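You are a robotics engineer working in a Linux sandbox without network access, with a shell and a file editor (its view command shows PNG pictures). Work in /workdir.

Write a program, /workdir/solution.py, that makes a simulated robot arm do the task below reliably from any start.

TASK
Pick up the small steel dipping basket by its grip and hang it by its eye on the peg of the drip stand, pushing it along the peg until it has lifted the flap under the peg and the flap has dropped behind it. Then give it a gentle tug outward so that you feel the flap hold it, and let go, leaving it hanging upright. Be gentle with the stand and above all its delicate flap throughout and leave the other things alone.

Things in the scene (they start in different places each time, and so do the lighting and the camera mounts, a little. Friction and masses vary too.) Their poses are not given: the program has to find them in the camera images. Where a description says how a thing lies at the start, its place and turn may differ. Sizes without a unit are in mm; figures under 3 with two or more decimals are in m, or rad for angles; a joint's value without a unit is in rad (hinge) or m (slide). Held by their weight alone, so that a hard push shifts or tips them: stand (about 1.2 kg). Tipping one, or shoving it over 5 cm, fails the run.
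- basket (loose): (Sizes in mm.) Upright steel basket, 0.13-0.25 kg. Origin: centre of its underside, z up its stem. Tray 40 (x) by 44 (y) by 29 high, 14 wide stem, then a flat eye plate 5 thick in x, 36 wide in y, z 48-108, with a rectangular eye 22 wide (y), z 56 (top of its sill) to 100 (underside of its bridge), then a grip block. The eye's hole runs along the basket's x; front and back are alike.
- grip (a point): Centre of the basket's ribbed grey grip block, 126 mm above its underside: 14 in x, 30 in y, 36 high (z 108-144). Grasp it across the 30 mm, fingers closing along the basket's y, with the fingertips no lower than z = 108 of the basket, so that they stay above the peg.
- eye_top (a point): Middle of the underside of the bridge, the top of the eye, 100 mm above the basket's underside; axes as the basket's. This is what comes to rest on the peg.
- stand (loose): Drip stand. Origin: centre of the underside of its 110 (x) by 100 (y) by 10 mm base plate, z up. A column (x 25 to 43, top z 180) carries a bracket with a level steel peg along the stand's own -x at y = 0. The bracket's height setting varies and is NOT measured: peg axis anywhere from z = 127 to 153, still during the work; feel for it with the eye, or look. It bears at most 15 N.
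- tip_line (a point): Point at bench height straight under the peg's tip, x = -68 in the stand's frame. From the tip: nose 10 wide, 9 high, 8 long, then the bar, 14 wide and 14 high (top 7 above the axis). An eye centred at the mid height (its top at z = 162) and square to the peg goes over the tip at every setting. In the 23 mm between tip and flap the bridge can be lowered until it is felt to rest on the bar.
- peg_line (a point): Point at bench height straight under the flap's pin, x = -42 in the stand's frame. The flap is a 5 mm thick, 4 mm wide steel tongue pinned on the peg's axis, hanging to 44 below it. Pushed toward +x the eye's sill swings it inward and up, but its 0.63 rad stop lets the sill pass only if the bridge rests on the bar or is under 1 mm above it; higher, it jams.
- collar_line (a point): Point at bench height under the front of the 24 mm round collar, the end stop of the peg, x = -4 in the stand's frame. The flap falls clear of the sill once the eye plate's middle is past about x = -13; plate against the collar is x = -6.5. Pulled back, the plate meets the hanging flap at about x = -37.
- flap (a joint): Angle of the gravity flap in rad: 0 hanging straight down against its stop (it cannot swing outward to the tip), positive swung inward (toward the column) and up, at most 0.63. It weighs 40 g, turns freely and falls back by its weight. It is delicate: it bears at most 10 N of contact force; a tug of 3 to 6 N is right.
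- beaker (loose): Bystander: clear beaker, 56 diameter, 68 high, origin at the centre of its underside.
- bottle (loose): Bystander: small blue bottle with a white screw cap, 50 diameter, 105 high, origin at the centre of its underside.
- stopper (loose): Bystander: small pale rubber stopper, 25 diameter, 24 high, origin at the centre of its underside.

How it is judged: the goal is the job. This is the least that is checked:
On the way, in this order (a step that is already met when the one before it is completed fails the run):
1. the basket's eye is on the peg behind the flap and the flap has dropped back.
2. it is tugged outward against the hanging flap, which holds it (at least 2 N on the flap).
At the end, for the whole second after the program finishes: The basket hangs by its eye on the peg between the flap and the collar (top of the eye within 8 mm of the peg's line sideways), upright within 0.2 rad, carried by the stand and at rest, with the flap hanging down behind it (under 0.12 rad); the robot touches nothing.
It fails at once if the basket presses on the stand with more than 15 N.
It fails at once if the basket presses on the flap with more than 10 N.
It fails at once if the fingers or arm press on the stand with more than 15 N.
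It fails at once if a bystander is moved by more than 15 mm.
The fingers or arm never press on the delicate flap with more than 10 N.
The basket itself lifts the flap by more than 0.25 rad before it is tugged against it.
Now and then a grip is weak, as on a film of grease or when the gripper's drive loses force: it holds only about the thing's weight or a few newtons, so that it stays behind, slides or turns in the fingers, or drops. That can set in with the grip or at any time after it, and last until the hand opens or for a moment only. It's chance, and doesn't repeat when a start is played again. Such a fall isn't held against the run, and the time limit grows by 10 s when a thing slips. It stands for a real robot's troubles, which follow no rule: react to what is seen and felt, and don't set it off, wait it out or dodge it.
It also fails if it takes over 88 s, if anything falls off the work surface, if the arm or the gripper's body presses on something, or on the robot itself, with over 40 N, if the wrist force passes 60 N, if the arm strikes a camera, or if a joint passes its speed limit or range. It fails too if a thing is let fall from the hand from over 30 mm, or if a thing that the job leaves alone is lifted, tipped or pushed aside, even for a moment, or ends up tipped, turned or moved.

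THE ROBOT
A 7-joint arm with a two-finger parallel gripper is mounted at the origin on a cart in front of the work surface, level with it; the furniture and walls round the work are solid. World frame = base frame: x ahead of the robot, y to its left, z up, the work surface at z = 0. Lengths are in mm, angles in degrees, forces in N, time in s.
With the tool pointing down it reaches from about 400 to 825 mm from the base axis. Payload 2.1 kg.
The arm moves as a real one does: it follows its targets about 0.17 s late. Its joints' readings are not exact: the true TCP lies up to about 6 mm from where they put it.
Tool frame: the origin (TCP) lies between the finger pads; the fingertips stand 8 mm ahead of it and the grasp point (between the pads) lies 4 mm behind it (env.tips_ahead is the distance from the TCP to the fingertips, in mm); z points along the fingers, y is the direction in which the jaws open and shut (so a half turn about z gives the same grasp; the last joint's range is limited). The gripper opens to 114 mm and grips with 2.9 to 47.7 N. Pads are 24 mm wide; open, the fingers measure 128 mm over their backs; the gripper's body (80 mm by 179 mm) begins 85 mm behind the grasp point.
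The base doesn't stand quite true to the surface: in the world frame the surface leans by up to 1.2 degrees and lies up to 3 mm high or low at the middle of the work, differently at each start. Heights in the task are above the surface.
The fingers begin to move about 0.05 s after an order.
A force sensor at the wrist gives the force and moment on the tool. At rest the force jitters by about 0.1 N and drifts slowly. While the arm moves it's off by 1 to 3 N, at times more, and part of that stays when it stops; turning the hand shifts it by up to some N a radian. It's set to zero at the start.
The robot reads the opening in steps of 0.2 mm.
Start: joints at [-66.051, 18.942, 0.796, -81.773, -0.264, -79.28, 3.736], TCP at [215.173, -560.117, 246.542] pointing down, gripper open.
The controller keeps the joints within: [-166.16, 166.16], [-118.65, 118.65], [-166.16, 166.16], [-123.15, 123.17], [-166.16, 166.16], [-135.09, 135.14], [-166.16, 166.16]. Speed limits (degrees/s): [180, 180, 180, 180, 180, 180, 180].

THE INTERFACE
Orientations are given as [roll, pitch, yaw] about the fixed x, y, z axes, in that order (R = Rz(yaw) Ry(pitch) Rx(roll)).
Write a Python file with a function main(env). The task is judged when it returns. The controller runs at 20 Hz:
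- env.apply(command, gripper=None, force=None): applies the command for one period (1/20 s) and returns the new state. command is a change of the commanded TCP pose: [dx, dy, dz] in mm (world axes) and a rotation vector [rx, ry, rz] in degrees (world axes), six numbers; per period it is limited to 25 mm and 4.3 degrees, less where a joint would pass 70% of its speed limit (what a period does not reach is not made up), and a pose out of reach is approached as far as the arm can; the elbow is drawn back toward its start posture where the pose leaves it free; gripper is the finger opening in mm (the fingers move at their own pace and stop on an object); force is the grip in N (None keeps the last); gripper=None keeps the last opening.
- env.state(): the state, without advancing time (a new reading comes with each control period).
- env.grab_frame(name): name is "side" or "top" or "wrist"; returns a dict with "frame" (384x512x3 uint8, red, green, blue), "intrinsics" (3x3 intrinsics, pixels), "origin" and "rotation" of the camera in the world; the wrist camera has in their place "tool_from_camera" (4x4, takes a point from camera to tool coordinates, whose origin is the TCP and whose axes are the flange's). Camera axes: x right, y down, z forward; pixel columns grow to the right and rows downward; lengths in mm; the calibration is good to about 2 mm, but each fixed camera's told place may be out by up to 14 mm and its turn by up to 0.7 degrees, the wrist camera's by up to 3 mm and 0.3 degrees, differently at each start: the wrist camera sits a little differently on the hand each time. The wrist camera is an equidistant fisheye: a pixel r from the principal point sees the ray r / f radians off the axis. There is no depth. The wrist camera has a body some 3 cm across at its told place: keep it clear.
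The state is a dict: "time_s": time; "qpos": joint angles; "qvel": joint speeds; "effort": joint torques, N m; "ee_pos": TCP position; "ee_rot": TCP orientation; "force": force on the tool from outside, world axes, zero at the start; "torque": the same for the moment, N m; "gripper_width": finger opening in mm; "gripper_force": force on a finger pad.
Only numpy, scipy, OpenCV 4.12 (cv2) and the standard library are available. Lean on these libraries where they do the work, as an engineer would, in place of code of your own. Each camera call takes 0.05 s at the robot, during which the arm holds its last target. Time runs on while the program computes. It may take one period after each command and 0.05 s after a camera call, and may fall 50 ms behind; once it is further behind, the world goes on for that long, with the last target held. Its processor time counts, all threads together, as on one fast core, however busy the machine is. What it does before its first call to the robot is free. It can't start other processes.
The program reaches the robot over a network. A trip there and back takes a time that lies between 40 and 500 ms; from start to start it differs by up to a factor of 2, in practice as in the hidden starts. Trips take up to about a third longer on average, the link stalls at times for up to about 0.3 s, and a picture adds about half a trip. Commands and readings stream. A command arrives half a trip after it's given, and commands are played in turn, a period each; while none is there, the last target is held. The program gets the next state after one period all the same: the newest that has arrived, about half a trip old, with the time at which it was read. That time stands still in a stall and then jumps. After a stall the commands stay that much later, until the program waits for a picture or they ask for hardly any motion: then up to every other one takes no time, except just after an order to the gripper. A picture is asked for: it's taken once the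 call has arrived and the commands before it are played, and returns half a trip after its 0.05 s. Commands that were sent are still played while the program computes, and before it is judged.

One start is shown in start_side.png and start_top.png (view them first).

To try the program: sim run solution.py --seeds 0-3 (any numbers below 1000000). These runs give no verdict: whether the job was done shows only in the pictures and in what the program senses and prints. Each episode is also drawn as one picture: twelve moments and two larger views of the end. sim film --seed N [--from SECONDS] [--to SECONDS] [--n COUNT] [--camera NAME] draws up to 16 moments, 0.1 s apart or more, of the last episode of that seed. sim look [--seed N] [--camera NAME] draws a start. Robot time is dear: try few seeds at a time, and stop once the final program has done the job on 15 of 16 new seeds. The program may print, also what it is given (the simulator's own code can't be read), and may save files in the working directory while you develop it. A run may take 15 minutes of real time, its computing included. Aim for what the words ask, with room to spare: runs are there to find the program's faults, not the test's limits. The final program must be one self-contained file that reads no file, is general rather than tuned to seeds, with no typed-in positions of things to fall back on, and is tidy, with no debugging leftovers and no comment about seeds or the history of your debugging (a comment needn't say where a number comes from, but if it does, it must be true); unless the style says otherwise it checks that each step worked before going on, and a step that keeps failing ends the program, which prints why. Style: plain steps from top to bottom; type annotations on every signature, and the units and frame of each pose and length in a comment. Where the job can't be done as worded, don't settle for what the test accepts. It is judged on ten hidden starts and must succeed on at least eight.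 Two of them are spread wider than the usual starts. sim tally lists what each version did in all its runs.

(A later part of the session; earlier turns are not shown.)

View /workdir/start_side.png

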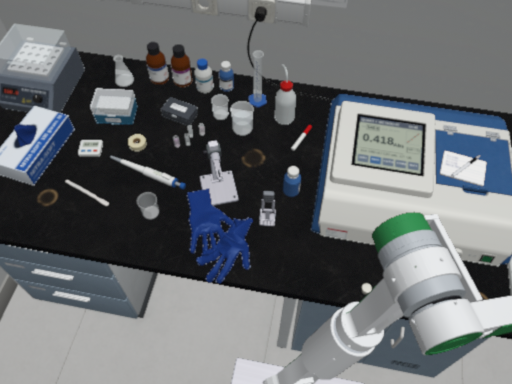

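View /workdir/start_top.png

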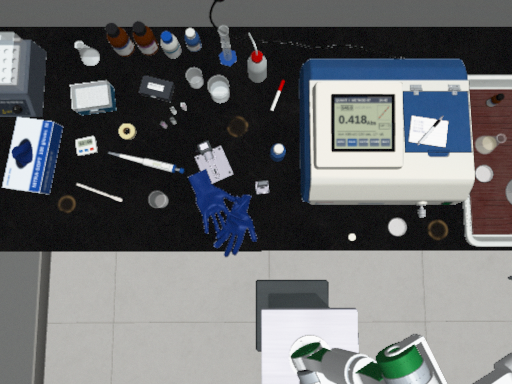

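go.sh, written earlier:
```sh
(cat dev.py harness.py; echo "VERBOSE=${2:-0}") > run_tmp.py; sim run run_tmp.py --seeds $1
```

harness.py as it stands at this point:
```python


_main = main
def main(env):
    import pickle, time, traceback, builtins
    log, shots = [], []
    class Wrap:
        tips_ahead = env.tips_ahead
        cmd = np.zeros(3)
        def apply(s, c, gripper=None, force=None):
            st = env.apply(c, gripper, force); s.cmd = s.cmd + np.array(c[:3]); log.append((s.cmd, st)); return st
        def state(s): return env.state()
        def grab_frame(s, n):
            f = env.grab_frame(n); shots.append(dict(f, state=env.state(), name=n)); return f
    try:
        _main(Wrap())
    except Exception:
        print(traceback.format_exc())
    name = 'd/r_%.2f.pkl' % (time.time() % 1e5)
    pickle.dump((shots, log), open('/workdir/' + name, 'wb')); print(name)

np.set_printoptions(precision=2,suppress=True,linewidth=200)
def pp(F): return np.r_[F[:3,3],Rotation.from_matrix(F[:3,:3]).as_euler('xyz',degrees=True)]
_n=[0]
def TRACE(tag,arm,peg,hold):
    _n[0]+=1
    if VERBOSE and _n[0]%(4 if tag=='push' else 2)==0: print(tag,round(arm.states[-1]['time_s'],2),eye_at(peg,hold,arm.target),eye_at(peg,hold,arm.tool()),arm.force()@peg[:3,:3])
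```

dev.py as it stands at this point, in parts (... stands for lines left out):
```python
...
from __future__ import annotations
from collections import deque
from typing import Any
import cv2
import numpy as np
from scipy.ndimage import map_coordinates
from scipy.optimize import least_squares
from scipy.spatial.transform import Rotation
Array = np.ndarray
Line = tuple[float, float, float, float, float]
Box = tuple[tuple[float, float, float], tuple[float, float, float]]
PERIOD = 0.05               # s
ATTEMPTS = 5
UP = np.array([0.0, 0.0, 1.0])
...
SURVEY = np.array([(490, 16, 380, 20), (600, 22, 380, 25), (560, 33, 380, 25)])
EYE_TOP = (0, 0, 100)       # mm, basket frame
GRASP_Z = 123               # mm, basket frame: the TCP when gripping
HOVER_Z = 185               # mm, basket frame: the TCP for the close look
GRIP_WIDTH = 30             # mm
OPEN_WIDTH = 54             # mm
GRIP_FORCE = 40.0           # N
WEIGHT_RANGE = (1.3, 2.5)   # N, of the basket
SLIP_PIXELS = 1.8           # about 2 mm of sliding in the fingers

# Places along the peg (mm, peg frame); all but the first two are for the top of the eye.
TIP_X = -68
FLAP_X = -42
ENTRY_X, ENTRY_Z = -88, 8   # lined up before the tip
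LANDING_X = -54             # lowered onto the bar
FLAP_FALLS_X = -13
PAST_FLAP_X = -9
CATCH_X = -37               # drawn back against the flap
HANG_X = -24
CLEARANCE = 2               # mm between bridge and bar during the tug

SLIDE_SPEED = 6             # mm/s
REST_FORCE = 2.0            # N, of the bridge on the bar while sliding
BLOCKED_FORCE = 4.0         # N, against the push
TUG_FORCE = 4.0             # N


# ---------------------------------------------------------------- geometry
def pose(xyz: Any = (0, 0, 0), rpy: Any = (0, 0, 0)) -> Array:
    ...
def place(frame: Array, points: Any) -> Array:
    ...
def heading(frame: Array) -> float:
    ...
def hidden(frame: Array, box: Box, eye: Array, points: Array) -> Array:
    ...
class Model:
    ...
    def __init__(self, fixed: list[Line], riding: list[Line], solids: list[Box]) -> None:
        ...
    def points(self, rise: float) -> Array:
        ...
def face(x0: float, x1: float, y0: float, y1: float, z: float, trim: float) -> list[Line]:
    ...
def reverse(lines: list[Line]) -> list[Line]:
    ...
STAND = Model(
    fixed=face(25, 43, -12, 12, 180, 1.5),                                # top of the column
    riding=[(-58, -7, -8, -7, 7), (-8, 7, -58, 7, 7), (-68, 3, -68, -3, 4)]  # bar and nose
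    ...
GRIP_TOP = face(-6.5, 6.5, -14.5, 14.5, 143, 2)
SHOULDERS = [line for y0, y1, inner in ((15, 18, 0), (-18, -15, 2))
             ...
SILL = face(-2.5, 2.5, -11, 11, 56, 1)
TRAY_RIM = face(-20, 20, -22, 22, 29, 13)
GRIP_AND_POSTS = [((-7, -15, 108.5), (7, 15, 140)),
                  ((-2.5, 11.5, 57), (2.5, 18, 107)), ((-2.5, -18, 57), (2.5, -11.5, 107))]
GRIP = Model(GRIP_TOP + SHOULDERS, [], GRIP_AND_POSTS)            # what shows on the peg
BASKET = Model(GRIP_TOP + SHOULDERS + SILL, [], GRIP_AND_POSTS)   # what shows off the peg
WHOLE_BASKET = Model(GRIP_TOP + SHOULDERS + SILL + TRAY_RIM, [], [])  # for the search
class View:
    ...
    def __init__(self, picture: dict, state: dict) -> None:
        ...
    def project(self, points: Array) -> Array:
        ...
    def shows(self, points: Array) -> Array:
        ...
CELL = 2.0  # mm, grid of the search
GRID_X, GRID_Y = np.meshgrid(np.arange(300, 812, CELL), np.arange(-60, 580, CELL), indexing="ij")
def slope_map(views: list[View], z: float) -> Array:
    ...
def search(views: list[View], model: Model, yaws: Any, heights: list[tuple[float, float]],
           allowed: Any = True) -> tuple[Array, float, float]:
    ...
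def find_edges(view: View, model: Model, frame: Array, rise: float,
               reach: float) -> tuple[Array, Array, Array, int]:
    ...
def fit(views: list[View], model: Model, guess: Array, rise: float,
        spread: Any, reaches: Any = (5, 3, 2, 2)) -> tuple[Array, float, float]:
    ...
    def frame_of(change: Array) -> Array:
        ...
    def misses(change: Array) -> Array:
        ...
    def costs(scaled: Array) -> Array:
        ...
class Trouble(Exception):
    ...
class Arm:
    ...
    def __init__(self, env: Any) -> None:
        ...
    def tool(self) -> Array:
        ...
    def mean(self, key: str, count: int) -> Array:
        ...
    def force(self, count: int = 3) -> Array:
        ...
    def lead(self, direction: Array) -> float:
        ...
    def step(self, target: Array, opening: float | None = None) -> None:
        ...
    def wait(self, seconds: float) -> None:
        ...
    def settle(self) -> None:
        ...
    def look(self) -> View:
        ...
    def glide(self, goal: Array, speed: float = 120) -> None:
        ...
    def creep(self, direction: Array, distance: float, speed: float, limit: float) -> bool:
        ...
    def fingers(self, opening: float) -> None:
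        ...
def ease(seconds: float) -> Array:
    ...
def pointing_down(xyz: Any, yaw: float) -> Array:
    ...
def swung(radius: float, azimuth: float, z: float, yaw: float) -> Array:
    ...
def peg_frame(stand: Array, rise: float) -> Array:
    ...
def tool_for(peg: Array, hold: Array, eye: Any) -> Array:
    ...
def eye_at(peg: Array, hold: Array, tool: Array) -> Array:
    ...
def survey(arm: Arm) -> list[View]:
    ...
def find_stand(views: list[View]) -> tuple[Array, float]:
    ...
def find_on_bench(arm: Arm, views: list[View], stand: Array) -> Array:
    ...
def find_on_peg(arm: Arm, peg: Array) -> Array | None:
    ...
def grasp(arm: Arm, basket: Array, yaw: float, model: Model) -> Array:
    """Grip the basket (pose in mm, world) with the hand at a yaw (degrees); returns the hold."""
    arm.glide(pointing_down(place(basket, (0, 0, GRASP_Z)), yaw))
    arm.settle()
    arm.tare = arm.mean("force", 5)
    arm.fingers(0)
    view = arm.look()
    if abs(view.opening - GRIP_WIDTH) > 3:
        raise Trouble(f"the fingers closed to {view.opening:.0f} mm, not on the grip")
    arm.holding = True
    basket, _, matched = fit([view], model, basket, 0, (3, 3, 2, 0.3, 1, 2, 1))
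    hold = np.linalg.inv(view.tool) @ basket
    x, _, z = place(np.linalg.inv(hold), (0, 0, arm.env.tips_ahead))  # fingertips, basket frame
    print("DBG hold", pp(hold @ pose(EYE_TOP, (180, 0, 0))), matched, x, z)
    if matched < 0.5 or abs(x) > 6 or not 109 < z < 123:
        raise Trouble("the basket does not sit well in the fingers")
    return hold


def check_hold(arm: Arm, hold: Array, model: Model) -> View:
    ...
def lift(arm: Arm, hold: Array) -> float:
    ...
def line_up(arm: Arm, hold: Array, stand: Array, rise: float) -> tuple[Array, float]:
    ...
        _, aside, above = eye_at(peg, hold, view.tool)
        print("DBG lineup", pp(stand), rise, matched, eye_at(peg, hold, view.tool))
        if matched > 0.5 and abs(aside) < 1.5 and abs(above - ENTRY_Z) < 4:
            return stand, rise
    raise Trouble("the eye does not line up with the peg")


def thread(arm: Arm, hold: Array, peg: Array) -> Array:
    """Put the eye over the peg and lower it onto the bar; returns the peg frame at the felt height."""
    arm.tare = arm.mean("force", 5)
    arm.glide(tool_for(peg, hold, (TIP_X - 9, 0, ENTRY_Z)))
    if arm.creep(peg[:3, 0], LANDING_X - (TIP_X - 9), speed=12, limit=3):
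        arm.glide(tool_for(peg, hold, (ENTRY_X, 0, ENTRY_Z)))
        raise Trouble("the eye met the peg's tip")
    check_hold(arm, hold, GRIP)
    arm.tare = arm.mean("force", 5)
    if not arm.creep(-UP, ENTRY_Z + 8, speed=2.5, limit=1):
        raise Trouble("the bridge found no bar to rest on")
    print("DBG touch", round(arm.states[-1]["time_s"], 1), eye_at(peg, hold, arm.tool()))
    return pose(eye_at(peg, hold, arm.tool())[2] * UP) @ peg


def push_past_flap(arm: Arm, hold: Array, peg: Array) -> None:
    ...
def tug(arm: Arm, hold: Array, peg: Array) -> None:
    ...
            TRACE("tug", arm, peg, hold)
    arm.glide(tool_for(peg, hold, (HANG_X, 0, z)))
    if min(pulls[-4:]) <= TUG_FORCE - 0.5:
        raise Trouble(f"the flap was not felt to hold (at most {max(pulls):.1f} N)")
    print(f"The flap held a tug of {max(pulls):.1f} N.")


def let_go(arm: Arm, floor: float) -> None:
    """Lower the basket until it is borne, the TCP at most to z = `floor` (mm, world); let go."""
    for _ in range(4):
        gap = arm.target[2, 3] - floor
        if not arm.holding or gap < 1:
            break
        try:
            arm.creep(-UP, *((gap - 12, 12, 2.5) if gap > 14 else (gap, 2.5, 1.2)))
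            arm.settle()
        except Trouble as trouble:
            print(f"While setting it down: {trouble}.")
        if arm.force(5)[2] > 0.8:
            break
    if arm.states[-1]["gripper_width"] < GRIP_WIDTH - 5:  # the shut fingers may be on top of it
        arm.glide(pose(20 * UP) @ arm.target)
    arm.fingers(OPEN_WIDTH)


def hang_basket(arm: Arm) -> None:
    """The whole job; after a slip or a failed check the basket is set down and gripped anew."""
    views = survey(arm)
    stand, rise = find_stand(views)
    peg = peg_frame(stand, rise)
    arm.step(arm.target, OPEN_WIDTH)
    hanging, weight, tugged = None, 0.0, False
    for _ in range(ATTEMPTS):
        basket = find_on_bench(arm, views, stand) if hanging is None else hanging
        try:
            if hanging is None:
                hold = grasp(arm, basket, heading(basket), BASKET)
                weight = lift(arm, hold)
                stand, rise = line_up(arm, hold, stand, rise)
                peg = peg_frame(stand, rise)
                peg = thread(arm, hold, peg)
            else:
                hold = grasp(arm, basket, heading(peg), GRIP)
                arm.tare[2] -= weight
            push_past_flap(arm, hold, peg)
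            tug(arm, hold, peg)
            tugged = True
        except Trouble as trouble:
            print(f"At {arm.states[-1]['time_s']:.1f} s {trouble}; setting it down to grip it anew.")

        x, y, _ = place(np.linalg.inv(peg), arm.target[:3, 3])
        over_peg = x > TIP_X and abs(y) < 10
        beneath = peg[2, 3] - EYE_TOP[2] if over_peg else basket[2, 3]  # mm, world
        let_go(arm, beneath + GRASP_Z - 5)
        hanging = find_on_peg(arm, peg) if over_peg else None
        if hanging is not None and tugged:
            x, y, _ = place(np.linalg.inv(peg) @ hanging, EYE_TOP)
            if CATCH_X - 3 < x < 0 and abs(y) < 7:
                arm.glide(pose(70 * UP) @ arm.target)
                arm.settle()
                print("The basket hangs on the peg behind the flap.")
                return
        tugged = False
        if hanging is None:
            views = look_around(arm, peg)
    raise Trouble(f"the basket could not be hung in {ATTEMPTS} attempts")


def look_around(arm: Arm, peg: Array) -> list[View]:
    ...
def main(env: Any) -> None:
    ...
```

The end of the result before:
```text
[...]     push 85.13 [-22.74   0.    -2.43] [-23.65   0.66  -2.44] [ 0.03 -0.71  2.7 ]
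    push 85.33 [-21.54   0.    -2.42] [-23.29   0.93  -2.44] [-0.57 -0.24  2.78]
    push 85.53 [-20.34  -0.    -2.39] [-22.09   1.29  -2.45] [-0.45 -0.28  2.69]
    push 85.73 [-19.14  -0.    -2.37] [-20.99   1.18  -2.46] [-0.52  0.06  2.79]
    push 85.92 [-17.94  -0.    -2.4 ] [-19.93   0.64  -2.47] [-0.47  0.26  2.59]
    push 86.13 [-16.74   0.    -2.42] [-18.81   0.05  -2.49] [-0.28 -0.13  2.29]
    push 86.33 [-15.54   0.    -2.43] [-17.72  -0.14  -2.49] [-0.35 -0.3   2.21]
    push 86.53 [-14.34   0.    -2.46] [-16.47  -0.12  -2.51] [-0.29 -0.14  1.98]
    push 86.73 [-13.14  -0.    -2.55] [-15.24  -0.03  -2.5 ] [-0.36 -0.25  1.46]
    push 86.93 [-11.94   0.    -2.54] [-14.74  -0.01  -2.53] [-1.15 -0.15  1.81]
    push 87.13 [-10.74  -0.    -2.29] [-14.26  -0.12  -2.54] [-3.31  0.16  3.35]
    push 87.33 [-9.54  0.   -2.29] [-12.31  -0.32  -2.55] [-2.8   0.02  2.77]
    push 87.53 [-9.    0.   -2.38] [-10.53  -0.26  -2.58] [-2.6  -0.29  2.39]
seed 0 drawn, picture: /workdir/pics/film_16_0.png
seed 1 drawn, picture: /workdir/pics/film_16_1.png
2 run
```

```bash
cd /workdir; ls -t d | head -4; sim film --seed 0 --from 44 --to 52 --n 4 --camera wrist; sed -i 's/^    try:\n        _main//' harness.py; python3 - <<'E'
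s=open('harness.py').read()
s=s.replace("log.append((s.cmd, st)); return st","log.append((s.cmd, st))\n            if st['time_s'] > 86.5 and not dumped: dump()\n            return st")
s=s.replace("    class Wrap:","    dumped = []\n    def dump():\n        name = 'd/r_%.2f.pkl' % (time.time() % 1e5); dumped.append(1)\n        pickle.dump((shots, log), open('/workdir/' + name, 'wb')); print(name)\n    class Wrap:")
s=s.replace("    name = 'd/r_%.2f.pkl' % (time.time() % 1e5)\n    pickle.dump((shots, log), open('/workdir/' + name, 'wb')); print(name)\n\nnp","    dump()\n\nnp")
open('harness.py','w').write(s)
E
cat harness.py; python3 -c "
import pickle,glob,numpy as np
np.set_printoptions(precision=2,suppress=True,linewidth=200)
sh,log=pickle.load(open(sorted(glob.glob('d/r_*'))[0],'rb'))
q0=None
for c,s in log[::3]:
  if 23.3<s['time_s']<35:
    if q0 is None: q0=s['qpos'];c0=c;p0=s['ee_pos']
    print(round(s['time_s'],2),c-c0,s['ee_pos']-p0,(s['qpos']-q0)[[0,1,2,3,5]],s['effort'][[0,1,2,3,5]],s['force'][2].round(1))
"
```

```text
r_17980.72.pkl
e3_1799217541.18.pkl
e3_1799217539.63.pkl
e3_1799217535.23.pkl
picture: /workdir/pics/part_0_0.png


_main = main
def main(env):
    import pickle, time, traceback, builtins
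    log, shots = [], []
    dumped = []
    def dump():
        name = 'd/r_%.2f.pkl' % (time.time() % 1e5); dumped.append(1)
        pickle.dump((shots, log), open('/workdir/' + name, 'wb')); print(name)
    class Wrap:
        tips_ahead = env.tips_ahead
        cmd = np.zeros(3)
        def apply(s, c, gripper=None, force=None):
            st = env.apply(c, gripper, force); s.cmd = s.cmd + np.array(c[:3]); log.append((s.cmd, st))
            if st['time_s'] > 86.5 and not dumped: dump()
            return st
        def state(s): return env.state()
        def grab_frame(s, n):
            f = env.grab_frame(n); shots.append(dict(f, state=env.state(), name=n)); return f
    try:
        _main(Wrap())
    except Exception:
        print(traceback.format_exc())
    dump()

np.set_printoptions(precision=2,suppress=True,linewidth=200)
def pp(F): return np.r_[F[:3,3],Rotation.from_matrix(F[:3,:3]).as_euler('xyz',degrees=True)]
_n=[0]
def TRACE(tag,arm,peg,hold):
    _n[0]+=1
    if VERBOSE and _n[0]%(4 if tag=='push' else 2)==0: print(tag,round(arm.states[-1]['time_s'],2),eye_at(peg,hold,arm.target),eye_at(peg,hold,arm.tool()),arm.force()@peg[:3,:3])
23.37 [0. 0. 0.] [0. 0. 0.] [0. 0. 0. 0. 0.] [ -1.53 -15.56  -0.14  13.31  -0.21] -2.2
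23.83 [ 0.19  0.15 -0.01] [ 0.27  0.22 -0.1 ] [-0.21 -0.    0.27  0.    0.  ] [ -1.55 -17.86  -0.13  12.49  -0.18] -2.1
23.98 [ 1.26  1.04 -0.05] [ 0.29  0.25 -0.12] [-0.23 -0.    0.29  0.    0.  ] [ -1.54 -18.72  -0.12  12.23  -0.18] -2.3
24.13 [ 3.56  2.93 -0.14] [ 0.36  0.32 -0.18] [-0.29 -0.    0.38  0.    0.  ] [ -1.55 -17.97  -0.13  12.76  -0.26] -2.1
24.28 [ 6.92  5.7  -0.26] [0.8  0.71 0.22] [-0.39  0.02  0.51  0.09 -0.05] [ -1.56 -14.88  -0.06  13.38  -0.17] -2.0
24.43 [10.91  8.98 -0.41] [3.   2.49 0.38] [-0.51  0.28  0.68  0.47 -0.13] [ -1.53 -15.26  -0.11  13.42  -0.2 ] -2.4
24.58 [14.89 12.26 -0.57] [6.13 5.09 0.03] [-0.66  0.74  0.89  1.05 -0.27] [ -1.57 -15.57  -0.11  13.42  -0.19] -2.5
24.73 [18.26 15.04 -0.69] [ 9.94  8.25 -0.27] [-0.81  1.28  1.12  1.77 -0.45] [ -1.54 -15.88  -0.14  13.39  -0.21] -2.4
24.88 [20.55 16.93 -0.78] [13.87 11.49 -0.48] [-0.97  1.84  1.35  2.51 -0.64] [ -1.54 -16.21  -0.16  13.41  -0.23] -2.4
25.03 [21.63 17.81 -0.82] [17.36 14.34 -0.66] [-1.11  2.33  1.57  3.18 -0.82] [ -1.55 -16.49  -0.17  13.38  -0.25] -2.5
25.18 [21.81 17.97 -0.83] [19.89 16.42 -0.74] [-1.23  2.68  1.75  3.66 -0.95] [ -1.55 -16.71  -0.2   13.38  -0.23] -2.3
25.33 [21.81 17.97 -0.83] [21.29 17.58 -0.78] [-1.33  2.86  1.88  3.92 -1.03] [ -1.52 -16.77  -0.19  13.39  -0.23] -2.2
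25.48 [21.81 17.97 -0.83] [21.77 17.93 -0.76] [-1.4   2.92  1.98  4.   -1.05] [ -1.54 -16.71  -0.16  13.42  -0.22] -2.4
25.95 [21.81 17.97 -0.87] [22.   18.13 -0.84] [-1.56  2.92  2.2   4.01 -1.06] [ -1.54 -17.73  -0.13  13.04  -0.2 ] -2.0
26.1 [21.77 17.94 -2.5 ] [22.02 18.13 -0.83] [-1.57  2.92  2.21  4.01 -1.06] [ -1.55 -18.07  -0.13  12.88  -0.18] -2.3
26.25 [21.7  17.9  -5.23] [22.03 18.17 -0.85] [-1.58  2.92  2.23  4.01 -1.06] [ -1.55 -18.19  -0.14  12.19   0.01] -2.5
26.4 [21.68 17.89 -6.08] [22.8  18.7  -0.86] [-1.62  2.92  2.28  4.01 -0.91] [ -1.56 -16.46  -0.14   9.19   0.28] -2.5
26.55 [21.68 17.89 -6.08] [22.87 18.8  -2.81] [-1.65  2.97  2.33  3.82 -0.64] [ -1.57 -16.75  -0.14   8.89   0.31] -2.5
26.7 [21.68 17.89 -6.08] [22.22 18.33 -4.96] [-1.69  3.02  2.38  3.61 -0.48] [ -1.55 -16.81  -0.14   8.92   0.31] -2.3
26.85 [21.68 17.89 -6.08] [21.99 18.15 -5.61] [-1.73  3.02  2.43  3.54 -0.44] [ -1.55 -16.75  -0.12   8.87   0.29] -2.0
27.0 [21.68 17.89 -6.08] [21.88 18.05 -5.89] [-1.77  3.02  2.48  3.5  -0.43] [ -1.58 -16.95  -0.13   8.83   0.29] -2.0
27.15 [21.68 17.89 -6.16] [21.81 18.01 -6.06] [-1.8   3.02  2.53  3.48 -0.43] [ -1.57 -17.25  -0.11   8.87   0.31] -2.2
27.29 [21.67 17.89 -6.38] [21.77 17.99 -6.17] [-1.84  3.02  2.57  3.47 -0.43] [ -1.56 -17.66  -0.1    8.82   0.3 ] -2.3
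27.45 [21.67 17.89 -6.61] [21.78 17.99 -6.29] [-1.87  3.02  2.62  3.46 -0.42] [ -1.56 -18.06  -0.13   8.85   0.29] -2.6
27.59 [21.67 17.89 -6.83] [21.76 17.99 -6.48] [-1.9   3.02  2.66  3.44 -0.39] [ -1.56 -18.39  -0.12   8.84   0.3 ] -2.3
27.74 [21.66 17.89 -7.06] [21.75 17.97 -6.68] [-1.93  3.02  2.7   3.41 -0.37] [ -1.57 -18.68  -0.13   8.85   0.29] -1.9
27.9 [21.66 17.9  -7.28] [21.75 17.98 -6.89] [-1.96  3.02  2.74  3.38 -0.34] [ -1.55 -18.96  -0.11   8.84   0.3 ] -2.3
28.04 [21.66 17.9  -7.51] [21.74 18.   -7.09] [-1.98  3.02  2.77  3.36 -0.32] [ -1.57 -19.18  -0.09   8.82   0.29] -2.2
28.2 [21.65 17.9  -7.73] [21.75 17.98 -7.3 ] [-2.01  3.02  2.8   3.33 -0.29] [ -1.55 -19.33  -0.12   8.83   0.3 ] -2.2
28.35 [21.65 17.9  -7.96] [21.74 17.99 -7.49] [-2.03  3.02  2.83  3.31 -0.26] [ -1.56 -19.45  -0.1    8.84   0.29] -2.2
28.5 [21.65 17.9  -8.18] [21.74 18.   -7.68] [-2.05  3.02  2.86  3.29 -0.23] [ -1.56 -19.5   -0.1    8.84   0.3 ] -2.1
28.65 [21.64 17.91 -8.41] [21.73 17.99 -7.87] [-2.07  3.02  2.89  3.26 -0.21] [ -1.55 -19.47  -0.11   8.83   0.29] -2.1
28.79 [21.64 17.91 -8.63] [21.73 18.   -8.05] [-2.09  3.02  2.91  3.24 -0.18] [ -1.56 -19.35  -0.09   8.84   0.29] -2.1
28.95 [21.64 17.91 -8.86] [21.74 18.   -8.23] [-2.11  3.02  2.94  3.22 -0.15] [ -1.56 -19.19  -0.08   8.82   0.28] -2.2
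29.1 [21.63 17.91 -9.08] [21.74 18.   -8.41] [-2.12  3.02  2.96  3.19 -0.12] [ -1.55 -18.91  -0.11   8.82   0.29] -2.5
29.25 [21.63 17.91 -9.31] [21.73 18.   -8.59] [-2.14  3.02  2.98  3.17 -0.1 ] [ -1.56 -18.56  -0.1    8.82   0.29] -2.2
29.4 [21.63 17.91 -9.53] [21.73 18.02 -8.75] [-2.15  3.02  3.    3.15 -0.07] [ -1.55 -18.14  -0.11   8.82   0.29] -2.3
29.55 [21.62 17.92 -9.76] [21.73 18.   -8.93] [-2.17  3.02  3.02  3.13 -0.04] [ -1.54 -17.59  -0.09   8.83   0.29] -2.1
29.7 [21.62 17.92 -9.98] [21.73 18.01 -9.11] [-2.18  3.02  3.04  3.11 -0.02] [ -1.56 -16.98  -0.1    8.82   0.29] -2.4
29.85 [ 21.62  17.92 -10.21] [21.73 18.02 -9.27] [-2.19  3.02  3.05  3.09  0.01] [ -1.55 -16.24  -0.08   8.83   0.3 ] -2.2
30.0 [ 21.61  17.92 -10.43] [21.71 18.01 -9.7 ] [-2.2   3.05  3.07  3.06  0.04] [ -1.56 -16.72  -0.09   8.85   0.29] -2.4
30.15 [ 21.61  17.92 -10.66] [ 21.71  18.02 -10.03] [-2.21  3.06  3.08  3.04  0.06] [ -1.56 -16.72  -0.11   8.83   0.27] -1.9
30.3 [ 21.61  17.92 -10.88] [ 21.71  18.02 -10.31] [-2.22  3.08  3.1   3.02  0.09] [ -1.58 -16.75  -0.08   8.83   0.29] -2.0
30.45 [ 21.6   17.93 -11.11] [ 21.7   18.02 -10.54] [-2.23  3.08  3.11  3.    0.12] [ -1.55 -16.73  -0.1    8.81   0.3 ] -2.4
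30.6 [ 21.6   17.93 -11.33] [ 21.7   18.02 -10.76] [-2.24  3.09  3.12  2.98  0.14] [ -1.55 -16.74  -0.09   8.81   0.28] -2.2
30.74 [ 21.6   17.93 -11.56] [ 21.69  18.02 -10.97] [-2.25  3.09  3.13  2.96  0.17] [ -1.58 -16.71  -0.11   8.82   0.3 ] -2.2
30.9 [ 21.59  17.93 -11.78] [ 21.69  18.03 -11.2 ] [-2.26  3.1   3.14  2.94  0.2 ] [ -1.58 -16.73  -0.1    8.82   0.28] -2.1
31.05 [ 21.59  17.93 -12.01] [ 21.68  18.03 -11.45] [-2.26  3.11  3.15  2.92  0.22] [ -1.54 -16.72  -0.1    8.79   0.3 ] -2.4
31.2 [ 21.59  17.93 -12.23] [ 21.68  18.03 -11.67] [-2.27  3.12  3.16  2.9   0.25] [ -1.53 -16.73  -0.09   8.82   0.28] -2.0
31.35 [ 21.58  17.94 -12.46] [ 21.68  18.04 -11.9 ] [-2.28  3.12  3.17  2.88  0.28] [ -1.56 -16.74  -0.09   8.8    0.28] -1.9
31.5 [ 21.58  17.94 -12.68] [ 21.67  18.04 -12.11] [-2.28  3.13  3.18  2.86  0.31] [ -1.55 -16.73  -0.07   8.81   0.29] -1.9
31.65 [ 21.58  17.94 -12.91] [ 21.67  18.03 -12.35] [-2.29  3.14  3.19  2.84  0.33] [ -1.55 -16.75  -0.07   8.81   0.28] -2.0
31.8 [ 21.57  17.94 -13.13] [ 21.67  18.03 -12.57] [-2.29  3.14  3.19  2.82  0.36] [ -1.55 -16.74  -0.1    8.81   0.29] -2.2
31.95 [ 21.57  17.94 -13.36] [ 21.67  18.03 -12.78] [-2.3   3.15  3.2   2.8   0.39] [ -1.57 -16.74  -0.1    8.79   0.29] -2.1
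32.1 [ 21.57  17.94 -13.58] [ 21.73  18.06 -12.81] [-2.3   3.15  3.21  2.8   0.4 ] [ -1.56 -16.37  -0.07   8.58   0.33] -1.8
32.24 [ 21.56  17.95 -13.81] [ 21.77  18.07 -12.86] [-2.3   3.15  3.21  2.79  0.42] [ -1.56 -15.96  -0.07   8.37   0.37] -0.6
32.4 [ 21.56  17.95 -13.96] [ 21.82  18.11 -12.89] [-2.31  3.14  3.21  2.78  0.44] [ -1.62 -15.32  -0.03   8.04   0.44] 0.2
32.55 [ 21.56  17.95 -13.96] [ 21.84  18.11 -12.93] [-2.31  3.14  3.22  2.77  0.46] [ -1.64 -14.51  -0.     7.69   0.54] 1.6
32.7 [ 21.56  17.95 -13.96] [ 21.98  18.13 -12.98] [-2.31  3.14  3.22  2.77  0.49] [ -1.64 -14.06   0.05   7.23   0.58] 3.1
32.85 [ 21.56  17.95 -13.96] [ 21.98  18.16 -13.  ] [-2.32  3.15  3.23  2.77  0.48] [ -1.66 -13.56   0.08   6.74   0.69] 4.0
32.99 [ 21.56  17.95 -13.96] [ 21.98  18.14 -13.05] [-2.32  3.15  3.23  2.76  0.49] [ -1.7  -12.88   0.12   6.5    0.72] 5.2
33.15 [ 21.56  17.95 -13.96] [ 21.98  18.15 -13.06] [-2.32  3.14  3.24  2.76  0.49] [ -1.69 -12.66   0.13   6.36   0.74] 5.8
33.3 [ 21.56  17.95 -13.96] [ 21.99  18.15 -13.06] [-2.33  3.15  3.24  2.76  0.49] [ -1.71 -12.69   0.14   6.35   0.72] 5.7
33.44 [ 21.56  17.95 -13.96] [ 21.98  18.14 -13.07] [-2.33  3.14  3.24  2.76  0.49] [ -1.69 -12.69   0.15   6.33   0.72] 5.5
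33.6 [ 21.56  17.95 -13.96] [ 21.98  18.14 -13.07] [-2.33  3.14  3.25  2.76  0.49] [ -1.68 -12.72   0.14   6.32   0.71] 5.7
33.75 [ 21.56  17.95 -13.96] [ 22.    18.15 -13.05] [-2.34  3.14  3.25  2.76  0.49] [ -1.68 -12.73   0.12   6.3    0.71] 5.5
33.9 [ 21.56  17.95 -13.93] [ 21.98  18.15 -13.07] [-2.34  3.14  3.25  2.76  0.49] [ -1.69 -12.74   0.14   6.29   0.74] 5.9
34.05 [ 21.56  17.95 -13.86] [ 21.99  18.15 -13.07] [-2.34  3.14  3.26  2.76  0.49] [ -1.69 -12.75   0.14   6.29   0.73] 5.8
34.2 [ 21.57  17.95 -13.78] [ 22.    18.14 -13.06] [-2.35  3.14  3.26  2.76  0.49] [ -1.7  -12.83   0.13   6.35   0.71] 5.6
34.34 [ 21.57  17.95 -13.71] [ 21.98  18.15 -13.08] [-2.35  3.14  3.26  2.76  0.49] [ -1.69 -12.92   0.16   6.38   0.66] 5.8
34.5 [ 21.57  17.95 -13.63] [ 21.99  18.14 -13.07] [-2.35  3.14  3.27  2.76  0.49] [ -1.7  -13.02   0.16   6.46   0.6 ] 5.8
34.65 [ 21.57  17.94 -13.56] [ 21.99  18.15 -13.06] [-2.35  3.14  3.27  2.76  0.49] [ -1.69 -13.11   0.15   6.53   0.52] 6.2
34.8 [ 21.57  17.94 -13.48] [ 21.99  18.16 -13.07] [-2.35  3.14  3.27  2.76  0.49] [ -1.72 -13.22   0.15   6.62   0.47] 5.9
34.94 [ 21.57  17.94 -13.46] [ 21.99  18.15 -13.07] [-2.36  3.14  3.28  2.76  0.49] [ -1.71 -13.29   0.15   6.68   0.41] 5.9
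```

```bash
cd /workdir; python3 - <<'E'
s=open('dev.py').read()
a=s.index('def thread('); b=s.index('def let_go(')
s=s[:a]+'''def slide(arm: Arm, hold: Array, peg: Array, goal: float, behind_flap: bool) -> Array:
    """Move the eye inward to x = `goal` (mm, peg frame), its bridge resting lightly on the bar.

    The bridge comes down on the way: a moving arm touches softly, whereas the joints' friction
    makes a standing one press hard. Returns the peg frame (mm, world) at the felt height.
    """
    x, _, z = eye_at(peg, hold, arm.target)  # mm, peg frame
    felt_x, felt_z = None, 0.0               # mm, peg frame: where the bar was last felt
    for _ in range(round(25 / PERIOD)):
        along, aside, support = arm.force() @ peg[:3, :3]
        real_x, _, real_z = eye_at(peg, hold, arm.tool())
        if max(-along, abs(aside)) > BLOCKED_FORCE or (real_x > goal - 0.8 and felt_x is not None):
            arm.step(tool_for(peg, hold, (real_x, 0, z)))
            return pose(felt_z * UP) @ peg
        if support > REST_FORCE / 2 and real_x > TIP_X:
            z = real_z if felt_x is None else z
            felt_x, felt_z = real_x, real_z
        if felt_x is None:
            excess = 0.0
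            z -= LANDING_SPEED * PERIOD * (x > BAR_X and real_z - z < 2)
        else:
            excess = np.clip(support - REST_FORCE, -3, 5)
            z += 0.12 * excess * PERIOD
        if z < -9:
            raise Trouble("the bridge found no bar to rest on")
        on_bar = felt_x is not None and real_x - felt_x < 5
        if x - real_x < 7 and (on_bar or behind_flap or x < NO_JAM_X):
            speed = 10 if x < BAR_X else 4 if felt_x is None else 6  # mm/s
            x = min(x + speed * PERIOD, goal)
        arm.step(tool_for(peg, hold, (x, 0, z + 0.15 * excess)))
        TRACE("push", arm, peg, hold)
    raise Trouble("the basket makes no headway along the peg")


def push_past_flap(arm: Arm, hold: Array, peg: Array) -> Array:
    """Push the eye along the peg until the flap can drop; returns the felt peg frame (mm, world)."""
    peg = slide(arm, hold, peg, PAST_FLAP_X, behind_flap=False)
    x = eye_at(peg, hold, arm.target)[0]  # mm, peg frame
    print("DBG pushed", round(arm.states[-1]["time_s"], 1), x, peg[2, 3])
    if x < FLAP_FALLS_X:
        back = ENTRY_X if x < BAR_X else x - 2
        arm.glide(pose((back - x) * peg[:3, 0]) @ arm.target)
        raise Trouble(f"the basket stuck {FLAP_FALLS_X - x:.0f} mm short of clearing the flap")
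    arm.glide(tool_for(peg, hold, (x, 0, CLEARANCE)))
    check_hold(arm, hold, GRIP)
    return peg


def tug(arm: Arm, hold: Array, peg: Array) -> None:
    """Draw the basket outward, just clear of the bar, until the flap is felt to hold it."""
    outward = -peg[:3, 0]
    arm.glide(tool_for(peg, hold, (CATCH_X + 6, 0, CLEARANCE)), speed=15)
    arm.settle()
    arm.tare = arm.mean("force", 5)
    if not arm.creep(outward, 13, speed=3, limit=1):
        raise Trouble("the flap was not felt")
    print("DBG catch", round(arm.states[-1]["time_s"], 1), eye_at(peg, hold, arm.tool()))
    pulls = []
    for _ in range(45):
        pulls.append(-arm.force() @ outward)
        if pulls[-1] > 4:
            break
        arm.step(pose(0.075 * outward) @ arm.target)
    print("DBG pulls", np.array(pulls[::3]), max(pulls), eye_at(peg, hold, arm.tool()))


'''+s[b:]
s=s.replace('''                peg = thread(arm, hold, peg)
''','''                arm.tare = arm.mean("force", 5)
                arm.glide(tool_for(peg, hold, (TIP_X - 9, 0, ENTRY_Z)))
''').replace('''                arm.tare[2] -= weight
            push_past_flap(arm, hold, peg)
            tug(arm, hold, peg)
''','''                arm.tare[2] -= weight
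                arm.glide(pose(0.7 * UP) @ arm.target)
            peg = push_past_flap(arm, hold, peg)
            tug(arm, hold, peg)
            slide(arm, hold, peg, HANG_X, behind_flap=True)
''').replace("LANDING_X = -54             # lowered onto the bar","BAR_X = -60                 # over the bar, where the bridge may come down\nNO_JAM_X = -32              # no further until the bridge rests on the bar").replace("SLIDE_SPEED = 6             # mm/s","LANDING_SPEED = 2.5         # mm/s").replace("-88, 8 ","-88, 7 ")
s=s.replace("if not arm.holding or gap < 1:","if not arm.holding or gap < 1 or arm.force(5)[2] > 0.8:").replace('''        if arm.force(5)[2] > 0.8:
            break
''','')
open('dev.py','w').write(s)
E
sh go.sh 2 1; sh go.sh 3-8
```

```text
seed 2: ran (50.98 s, 0.64 s of it while the program computed)
  peaks (forces smoothed over 0.04 s; joint_speed as a share of its limit): {'wrist_N': 3.87, 'joint_speed': 0.2}
  printed:
    DBG bench [446.7  121.62   0.67   0.05   0.44  27.07] 0.8571428571428571
    DBG hold [ 0.09  1.13 24.2   0.21  0.15 -1.31] 0.9795918367346939 -0.01901943733287193 116.19922132216965
    DBG check 17.8 0.9615384615384616 0.15792722540351178 39.7943893505726
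    DBG weight [ 0.16 -0.33 -2.01]
    DBG check 22.1 0.9615384615384616 0.4078162418541069 39.794479976408184
    DBG lineup [579.18 304.15  -0.93   0.25   0.08  21.77] 143.6962050218401 0.7927927927927928 [-88.35  -0.82   7.68]
    push 23.05 [-76.5  -0.    7. ] [-79.71   0.18   7.18] [-0.78  0.35 -0.54]
    push 23.25 [-74.5  -0.    7. ] [-76.94  -0.02   7.1 ] [-0.06  0.23  0.14]
    push 23.45 [-72.5   0.    7. ] [-75.52   0.07   7.15] [0.04 0.41 0.16]
    push 23.65 [-70.5   0.    7. ] [-73.63  -0.04   7.14] [0.05 0.22 0.09]
    push 23.85 [-68.5   0.    7. ] [-71.65  -0.03   7.12] [0.04 0.13 0.29]
    push 24.05 [-66.5   0.    7. ] [-69.67  -0.01   7.11] [-0.31  0.08 -0.02]
    push 24.24 [-64.5   0.    7. ] [-67.77   0.01   7.11] [0.04 0.18 0.15]
    push 24.45 [-62.5  -0.    7. ] [-65.68   0.     7.12] [-0.33  0.07  0.08]
    push 24.64 [-60.5   0.    7. ] [-63.83   0.     7.11] [-0.02  0.02  0.11]
    push 24.85 [-59.1    0.     6.75] [-61.75   0.     7.12] [-0.13  0.42 -0.25]
    push 25.05 [-58.3    0.     6.25] [-59.85   0.01   7.07] [ 0.15  0.65 -0.14]
    push 25.25 [-57.5    0.     5.75] [-58.83  -0.02   6.69] [-0.01  0.39 -0.42]
    push 25.45 [-56.7    0.     5.25] [-58.14  -0.02   6.18] [-0.24  0.35 -0.33]
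    push 25.65 [-55.9    0.     4.75] [-57.4   -0.03   5.69] [-0.32  0.29  0.09]
    push 25.85 [-55.1   -0.     4.25] [-56.46  -0.     5.2 ] [-0.2   0.25  0.19]
    push 26.05 [-54.3    0.     3.75] [-55.61   0.01   4.7 ] [ 0.04  0.34 -0.02]
    push 26.25 [-53.5    0.     3.25] [-54.79  -0.01   4.19] [-0.15  0.23 -0.11]
    push 26.45 [-52.7    0.     2.75] [-53.97   0.01   3.7 ] [-0.22  0.17 -0.09]
    push 26.65 [-51.9    0.     2.25] [-53.18   0.     3.2 ] [-0.17  0.13 -0.13]
    push 26.84 [-51.1    0.     1.75] [-52.41   0.02   2.71] [-0.27  0.03  0.06]
    push 27.05 [-50.3    0.     1.25] [-51.57   0.     2.19] [-0.36  0.31 -0.14]
    push 27.25 [-49.5    0.     0.75] [-51.12  -0.04   2.01] [-0.3   0.22  0.56]
    push 27.45 [-48.5    0.     1.95] [-51.12  -0.07   1.95] [-0.56  0.52  2.16]
    push 27.64 [-47.3   0.    2.3] [-49.52  -0.31   1.94] [-1.1   0.2   3.87]
    push 27.85 [-46.1    0.     2.18] [-47.93  -0.19   2.  ] [-0.55  0.14  2.61]
    push 28.05 [-44.9    0.     2.07] [-46.93  -0.03   2.02] [-0.48  0.29  1.83]
    push 28.25 [-43.7    0.     2.03] [-45.73   0.01   2.03] [-0.38  0.02  1.68]
    push 28.45 [-42.5    0.     2.03] [-44.5    0.04   2.05] [-0.4   0.29  1.84]
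    push 28.65 [-41.3    0.     2.01] [-43.47   0.04   2.06] [-0.3   0.18  1.66]
    push 28.85 [-40.1    0.     1.97] [-42.37   0.01   2.08] [-0.21  0.24  1.62]
    push 29.05 [-38.9    0.     1.97] [-41.15  -0.01   2.09] [-0.33  0.05  1.67]
    push 29.25 [-37.7    0.     1.98] [-39.93  -0.     2.11] [-0.49  0.13  1.81]
    push 29.45 [-36.5    0.     1.97] [-38.75   0.01   2.11] [-0.37  0.24  1.81]
    push 29.65 [-35.3    0.     1.99] [-37.55  -0.02   2.13] [-0.5   0.06  2.01]
    push 29.85 [-34.1    0.     1.97] [-36.34  -0.02   2.14] [-0.67  0.35  1.73]
    push 30.05 [-32.9    0.     1.99] [-35.13   0.     2.15] [-0.82  0.12  2.09]
    push 30.25 [-31.7    0.     1.99] [-33.92  -0.     2.16] [-0.7   0.44  2.09]
    push 30.45 [-30.5    0.     2.01] [-32.71  -0.03   2.18] [-0.66  0.1   2.17]
    push 30.65 [-29.3    0.     2.02] [-31.52  -0.03   2.19] [-0.65  0.36  2.16]
    push 30.85 [-28.1    0.     2.07] [-30.32  -0.02   2.18] [-0.77  0.23  2.35]
    push 31.05 [-26.9   0.    2.1] [-29.12  -0.01   2.19] [-0.74  0.11  2.39]
    push 31.25 [-25.7    0.     2.08] [-27.92   0.     2.22] [-0.64  0.07  2.39]
    push 31.45 [-24.5   -0.     2.11] [-26.73  -0.     2.22] [-0.73  0.16  2.39]
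    push 31.65 [-23.3   0.    2.1] [-25.53  -0.     2.23] [-0.68  0.11  2.4 ]
    push 31.85 [-22.1    0.     2.17] [-24.34  -0.02   2.23] [-0.53  0.07  2.61]
    push 32.05 [-20.9    0.     2.16] [-23.12  -0.02   2.26] [-0.87  0.31  2.46]
    push 32.25 [-19.7    0.     2.16] [-21.93   0.     2.27] [-0.83  0.42  2.5 ]
    push 32.44 [-18.5   0.    2.2] [-20.76  -0.     2.28] [-0.67  0.43  2.55]
    push 32.64 [-17.3    0.     2.24] [-19.57   0.     2.28] [-0.81  0.35  2.63]
    push 32.85 [-16.1    0.     2.24] [-18.33  -0.     2.29] [-0.81  0.32  2.72]
    push 33.05 [-14.9    0.     2.22] [-17.15  -0.01   2.3 ] [-0.8   0.32  2.68]
    push 33.25 [-13.7    0.     2.25] [-15.93   0.     2.33] [-0.77  0.02  2.51]
    push 33.45 [-12.5    0.     2.25] [-14.73   0.01   2.33] [-0.56  0.18  2.56]
    push 33.65 [-11.3   0.    2.3] [-13.53  -0.02   2.35] [-0.65  0.45  2.69]
    push 33.85 [-10.1    0.     2.29] [-12.34  -0.03   2.36] [-0.67  0.29  2.51]
    push 34.05 [-9.    0.    2.29] [-11.15  -0.01   2.38] [-0.72  0.06  2.51]
    push 34.25 [-9.    0.    2.33] [-9.95 -0.    2.39] [-0.45  0.14  2.65]
    DBG pushed 34.4 -9.629739386011236 152.21608368197775
    DBG check 35.0 0.8571428571428571 1.3285048612938226 39.79076474555768
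    DBG catch 40.0 [-37.32   0.01   2.31]
    DBG pulls [1.22 1.6  1.93 2.39 2.39 2.17 2.19 2.11 2.18 2.12 2.05 1.8  1.71 2.03 2.6 ] 2.602467826526406 [-39.89   0.05   1.6 ]
    push 42.38 [-40.05   0.     1.62] [-40.34   0.04   1.67] [ 2.6   0.11 -0.31]
    push 42.58 [-39.25   0.     1.12] [-40.61   0.05   1.82] [ 2.29 -0.02 -0.3 ]
    push 42.78 [-38.45   0.     0.62] [-40.61   0.05   1.82] [ 2.27  0.04 -0.35]
    push 42.98 [-37.65   0.     0.12] [-40.61   0.03   1.78] [ 2.18 -0.05 -0.36]
    push 43.18 [-36.85   0.    -0.38] [-39.98   0.22   0.88] [ 1.12 -0.1   0.73]
    push 43.38 [-36.05   0.    -0.88] [-39.37   0.41  -0.21] [-0.18  0.    0.2 ]
    push 43.58 [-35.15   0.    -0.39] [-38.76  -0.13  -0.25] [-0.33  0.18  1.28]
    push 43.78 [-33.95   0.    -0.18] [-36.53  -0.76  -0.28] [-0.7   0.31  2.69]
    push 43.98 [-32.75   0.    -0.18] [-34.96  -0.58  -0.25] [-0.72 -0.3   2.21]
    push 44.18 [-31.55   0.    -0.23] [-33.61  -0.21  -0.21] [-0.58 -0.4   1.82]
    push 44.38 [-30.35   0.    -0.31] [-32.41  -0.01  -0.2 ] [-0.58  0.1   1.64]
    push 44.58 [-29.15   0.    -0.28] [-31.2    0.05  -0.2 ] [-0.95  0.22  1.75]
    push 44.78 [-27.95   0.    -0.29] [-29.99   0.03  -0.18] [-0.57  0.06  1.79]
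    push 44.98 [-26.75   0.    -0.29] [-28.79  -0.    -0.17] [-1.03 -0.21  1.64]
    push 45.17 [-25.55   0.    -0.28] [-27.64  -0.    -0.16] [-0.79 -0.    1.94]
    push 45.38 [-24.35   0.    -0.26] [-26.37  -0.04  -0.17] [-1.04  0.19  1.97]
    push 45.58 [-24.     0.    -0.28] [-25.19  -0.02  -0.15] [-0.88 -0.04  1.85]
    DBG peg [-24.63  -0.05  -1.62   0.3   -0.39   0.65] [0.17 0.28 0.07 0.03 0.23 0.26 0.33 0.23 0.26 0.9  0.79 0.55 0.42 0.5  0.5 ]
    The basket hangs on the peg behind the flap.
    d/r_18848.35.pkl
seed 2 drawn, picture: /workdir/pics/film_17_2.png
1 run
seed 3: ran (50.83 s, 0.68 s of it while the program computed)
  peaks (forces smoothed over 0.04 s; joint_speed as a share of its limit): {'wrist_N': 3.95, 'joint_speed': 0.2}
  printed:
    DBG bench [432.97 163.45  -4.17  -0.25  -0.4   34.37] 0.8412698412698413
    DBG hold [ 0.64  1.7  23.4  -0.01  1.03  0.09] 0.9615384615384616 -0.3694544118336215 115.40722688864486
    DBG check 18.2 0.9807692307692307 0.07731496119401982 39.9971866607666
    DBG weight [-0.06 -0.01 -2.59]
    DBG check 21.7 1.0 0.1316345470686997 39.99739229679108
    DBG lineup [643.34 266.02  -2.04  -0.1   -0.21  37.55] 131.74395124076395 0.6666666666666666 [-90.32   1.03   9.69]
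    DBG pushed 34.1 -9.548355704910021 136.6521455456999
    DBG check 34.8 0.8571428571428571 0.258397879974126 39.99767541885376
    DBG catch 40.0 [-38.33  -0.04   2.24]
    DBG pulls [1.36 2.06 2.   1.96 1.68 1.71 1.69 1.83 1.8  1.75 1.65 2.42 1.69 1.83 1.98] 2.456926088361721 [-41.38  -0.11   1.87]
    DBG peg [-24.28   0.61  -0.57  -0.28  -1.22  -0.03] [0.   0.07 0.07 0.13 0.18 0.26 0.28 0.31 0.82 0.92 0.9  0.54 0.29 0.5  0.51]
    The basket hangs on the peg behind the flap.
    d/r_18940.00.pkl
seed 4: ran (50.43 s, 0.99 s of it while the program computed)
  peaks (forces smoothed over 0.04 s; joint_speed as a share of its limit): {'wrist_N': 3.9, 'joint_speed': 0.27}
  printed:
    DBG bench [438.29 231.62   1.66  -0.34   0.75 -17.4 ] 1.0
    DBG hold [-0.41  0.88 23.39 -0.42 -0.68 -0.4 ] 1.0 0.23766854262401482 115.39808066287617
    DBG check 17.7 0.9615384615384616 0.18052425539963224 39.99815881252289
    DBG weight [ 0.01  0.1  -2.45]
    DBG check 21.4 1.0 0.1667962549391575 39.998170137405396
    DBG lineup [634.58 256.28  -0.05  -0.29   0.03  21.82] 143.62939402101395 0.7837837837837838 [-89.33  -0.02   9.1 ]
    DBG pushed 33.8 -9.71499602211603 148.9554683362616
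    DBG check 34.5 0.8333333333333334 0.8743995050278102 39.998348355293274
    DBG catch 40.1 [-38.21  -0.06   2.26]
    DBG pulls [1.53 2.25 2.23 2.39 2.2  1.78 1.67 1.71 1.42 1.15 0.85 1.25 1.95 2.48 2.1 ] 2.4949387845461213 [-41.31  -0.14   1.31]
    DBG peg [-24.33  -0.48  -0.39   0.13   0.46   0.11] [0.05 0.04 0.03 0.1  0.26 0.26 0.31 0.31 0.51 0.9  0.9  0.47 0.21 0.21 0.54]
    The basket hangs on the peg behind the flap.
    d/r_18947.93.pkl
seed 5: ran (58.73 s, 1.02 s of it while the program computed)
  peaks (forces smoothed over 0.04 s; joint_speed as a share of its limit): {'wrist_N': 3.76, 'joint_speed': 0.19}
  printed:
    DBG bench [440.93  77.94  -2.62   0.46   0.02  38.33] 0.8709677419354839
    DBG hold [ 0.22  1.85 23.96  0.89  0.52 -0.77] 0.9615384615384616 -0.04805166840811137 115.93334702762607
    DBG check 18.7 0.98 0.09983070725488119 39.70230855047703
    DBG weight [ 0.09  0.12 -1.73]
    DBG check 22.6 0.98 0.17050158280028427 39.702316746115685
    DBG lineup [570.31 235.33  -1.56   0.09  -0.2   27.69] 128.76509625181038 0.7027027027027027 [-88.73   0.48   9.17]
    DBG pushed 35.0 -9.777920438822102 134.56960381739614
    DBG check 35.7 0.8888888888888888 2.6600432679846904 39.699905440211296
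    At 35.7 s the basket has slipped in the fingers; setting it down to grip it anew.
    DBG peg [-10.22   0.93   0.33   0.72   0.81  -0.05] [0.   0.   0.   0.   0.   0.03 0.1  0.21 0.21 0.26 0.26 0.13 0.69 0.9  0.92]
    DBG hold [-1.1  -0.48 23.55  0.71 -0.57  0.63] 0.8333333333333334 0.9488349093056506 115.5666169152444
    DBG pushed 41.5 -9.680432461849199 133.89215999439176
    DBG check 42.2 0.875 0.5606707776952362 39.67853421345353
    DBG catch 47.5 [-38.05   0.03   2.26]
    DBG pulls [1.27 1.65 1.99 2.2  2.61 2.73 3.   2.58 2.45 2.21 2.21 2.12 2.06 2.48 2.95] 2.9957702876219 [-40.63  -0.07   1.62]
    DBG peg [-23.57  -2.18  -1.07   0.71  -1.25   0.04] [0.   0.08 0.08 0.1  0.15 0.26 0.28 0.18 0.54 0.9  0.9  0.31 0.21 0.26 0.53]
    The basket hangs on the peg behind the flap.
    d/r_18961.02.pkl
seed 6: ran (59.99 s, 1.27 s of it while the program computed)
  peaks (forces smoothed over 0.04 s; joint_speed as a share of its limit): {'wrist_N': 3.9, 'joint_speed': 0.2}
  printed:
    DBG bench [438.29 120.79   7.42   0.13   1.47   2.53] 0.8412698412698413
    DBG hold [-0.27  1.11 23.1   0.12 -1.39 -0.21] 0.9230769230769231 -0.08843438494180403 115.10003675113266
    DBG check 19.1 0.9230769230769231 0.06713709312833771 39.86964702606201
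    DBG weight [-0.29  0.16 -1.52]
    DBG check 22.3 0.9791666666666666 0.38389595251362607 39.869630336761475
    DBG lineup [514.84 244.47   4.01   0.13   0.02  30.86] 157.04448972343909 0.9009009009009009 [-89.01   0.94   5.97]
    DBG pushed 34.6 -9.503690221087723 170.1232892136884
    DBG check 36.1 0.7916666666666666 4.2682982487401375 39.99988675117493
    At 36.1 s the basket has slipped in the fingers; setting it down to grip it anew.
    DBG peg [-9.16 -1.09 -2.36  0.98  0.61  0.15] [0.05 0.15 0.   0.05 0.1  0.08 0.13 0.21 0.28 0.26 0.28 0.26 0.61 0.89 0.89]
    DBG hold [-0.17 -0.57 23.22  0.97 -0.57  0.3 ] 0.75 0.01983582162862689 115.23174016835713
    DBG pushed 43.1 -9.114695965451995 165.54073722482426
    DBG check 43.9 0.75 0.28197336697166975 39.68055009841919
    DBG catch 49.5 [-38.08   0.     2.32]
    DBG pulls [1.25 1.68 1.8  1.87 1.95 1.87 1.68 1.8  1.9  1.76 1.87 1.85 1.9  2.13 1.91] 2.290033431829748 [-40.71  -0.05   1.93]
    DBG peg [-24.48  -2.22  -0.16   0.62   0.99   0.01] [0.09 0.04 0.04 0.05 0.18 0.23 0.38 0.36 0.54 0.92 0.92 0.51 0.33 0.24 0.68]
    The basket hangs on the peg behind the flap.
    d/r_18962.71.pkl
seed 7: ran (49.75 s, 0.73 s of it while the program computed)
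  peaks (forces smoothed over 0.04 s; joint_speed as a share of its limit): {'wrist_N': 3.15, 'joint_speed': 0.31}
  printed:
    DBG bench [513.6  139.92   1.75  -0.2   -0.27  73.72] 0.9047619047619048
    DBG hold [ 1.2   0.36 22.11 -0.19  0.58 -0.16] 1.0 -1.0553614695215587 114.12554027635005
    DBG check 18.2 1.0 0.14709788194454632 39.994500279426575
    DBG weight [ 0.15  0.27 -2.22]
    DBG check 21.4 1.0 0.2112498276204633 39.99478340148926
    DBG lineup [650.46 236.14   3.8   -0.37  -0.26  39.34] 144.68146217536847 0.7747747747747747 [-89.62   0.16   8.75]
    DBG pushed 33.6 -9.518023405418035 158.77933077812136
    DBG check 34.3 0.875 0.8520716290118742 39.994524121284485
    DBG catch 38.9 [-36.59   0.19   2.27]
    DBG pulls [1.37 1.89 2.29 2.03 1.74 1.82 1.68 1.8  1.88 1.87 1.53 1.58 2.06 2.05 2.07] 2.331125117459823 [-39.64  -0.24   1.79]
    DBG peg [-24.7   -0.23  -1.4   -0.07  -0.43   0.05] [0.   0.   0.   0.13 0.13 0.23 0.21 0.23 0.54 0.92 0.92 0.51 0.29 0.18 0.47]
    The basket hangs on the peg behind the flap.
    d/r_19017.90.pkl
seed 8: ran (53.3 s, 1.11 s of it while the program computed)
  peaks (forces smoothed over 0.04 s; joint_speed as a share of its limit): {'wrist_N': 5.08, 'joint_speed': 0.2}
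  printed:
    DBG bench [391.62 210.48   1.93   0.2    0.74  45.21] 0.8412698412698413
    DBG hold [-0.1   0.55 23.87  0.2  -0.53  0.31] 1.0 -0.05163549648684512 115.86508421957963
    DBG check 18.9 0.9807692307692307 0.15509403094097252 39.99496400356293
    DBG weight [-0.01  0.01 -1.77]
    DBG check 22.1 1.0 0.12568796793374304 39.995160698890686
    DBG lineup [555.04 269.85  -0.05  -0.13   0.06  22.7 ] 139.36040046919967 0.7657657657657657 [-87.5    0.16   6.24]
    DBG pushed 35.9 -9.722176530623264 143.47058578066142
    DBG check 36.6 0.8928571428571429 0.8848629260715484 39.99473512172699
    DBG catch 42.6 [-38.5    0.72   2.32]
    DBG pulls [1.39 2.27 2.01 2.31 2.02 1.58 1.26 1.21 0.73 0.65 0.35 0.05 0.23 0.64 1.41] 2.434075033882117 [-40.25   0.63   2.04]
    DBG peg [-24.27   0.79  -0.93   0.04   0.01  -0.03] [0.1  0.12 0.1  0.23 0.21 0.23 0.44 0.38 0.55 0.92 0.92 0.5  0.32 0.26 0.7 ]
    The basket hangs on the peg behind the flap.
    d/r_19037.54.pkl
seed 3 drawn, picture: /workdir/pics/film_23_3.png
seed 4 drawn, picture: /workdir/pics/film_23_4.png
seed 5 drawn, picture: /workdir/pics/film_23_5.png
seed 6 drawn, picture: /workdir/pics/film_23_6.png
seed 7 drawn, picture: /workdir/pics/film_23_7.png
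seed 8 drawn, picture: /workdir/pics/film_23_8.png
6 run
```

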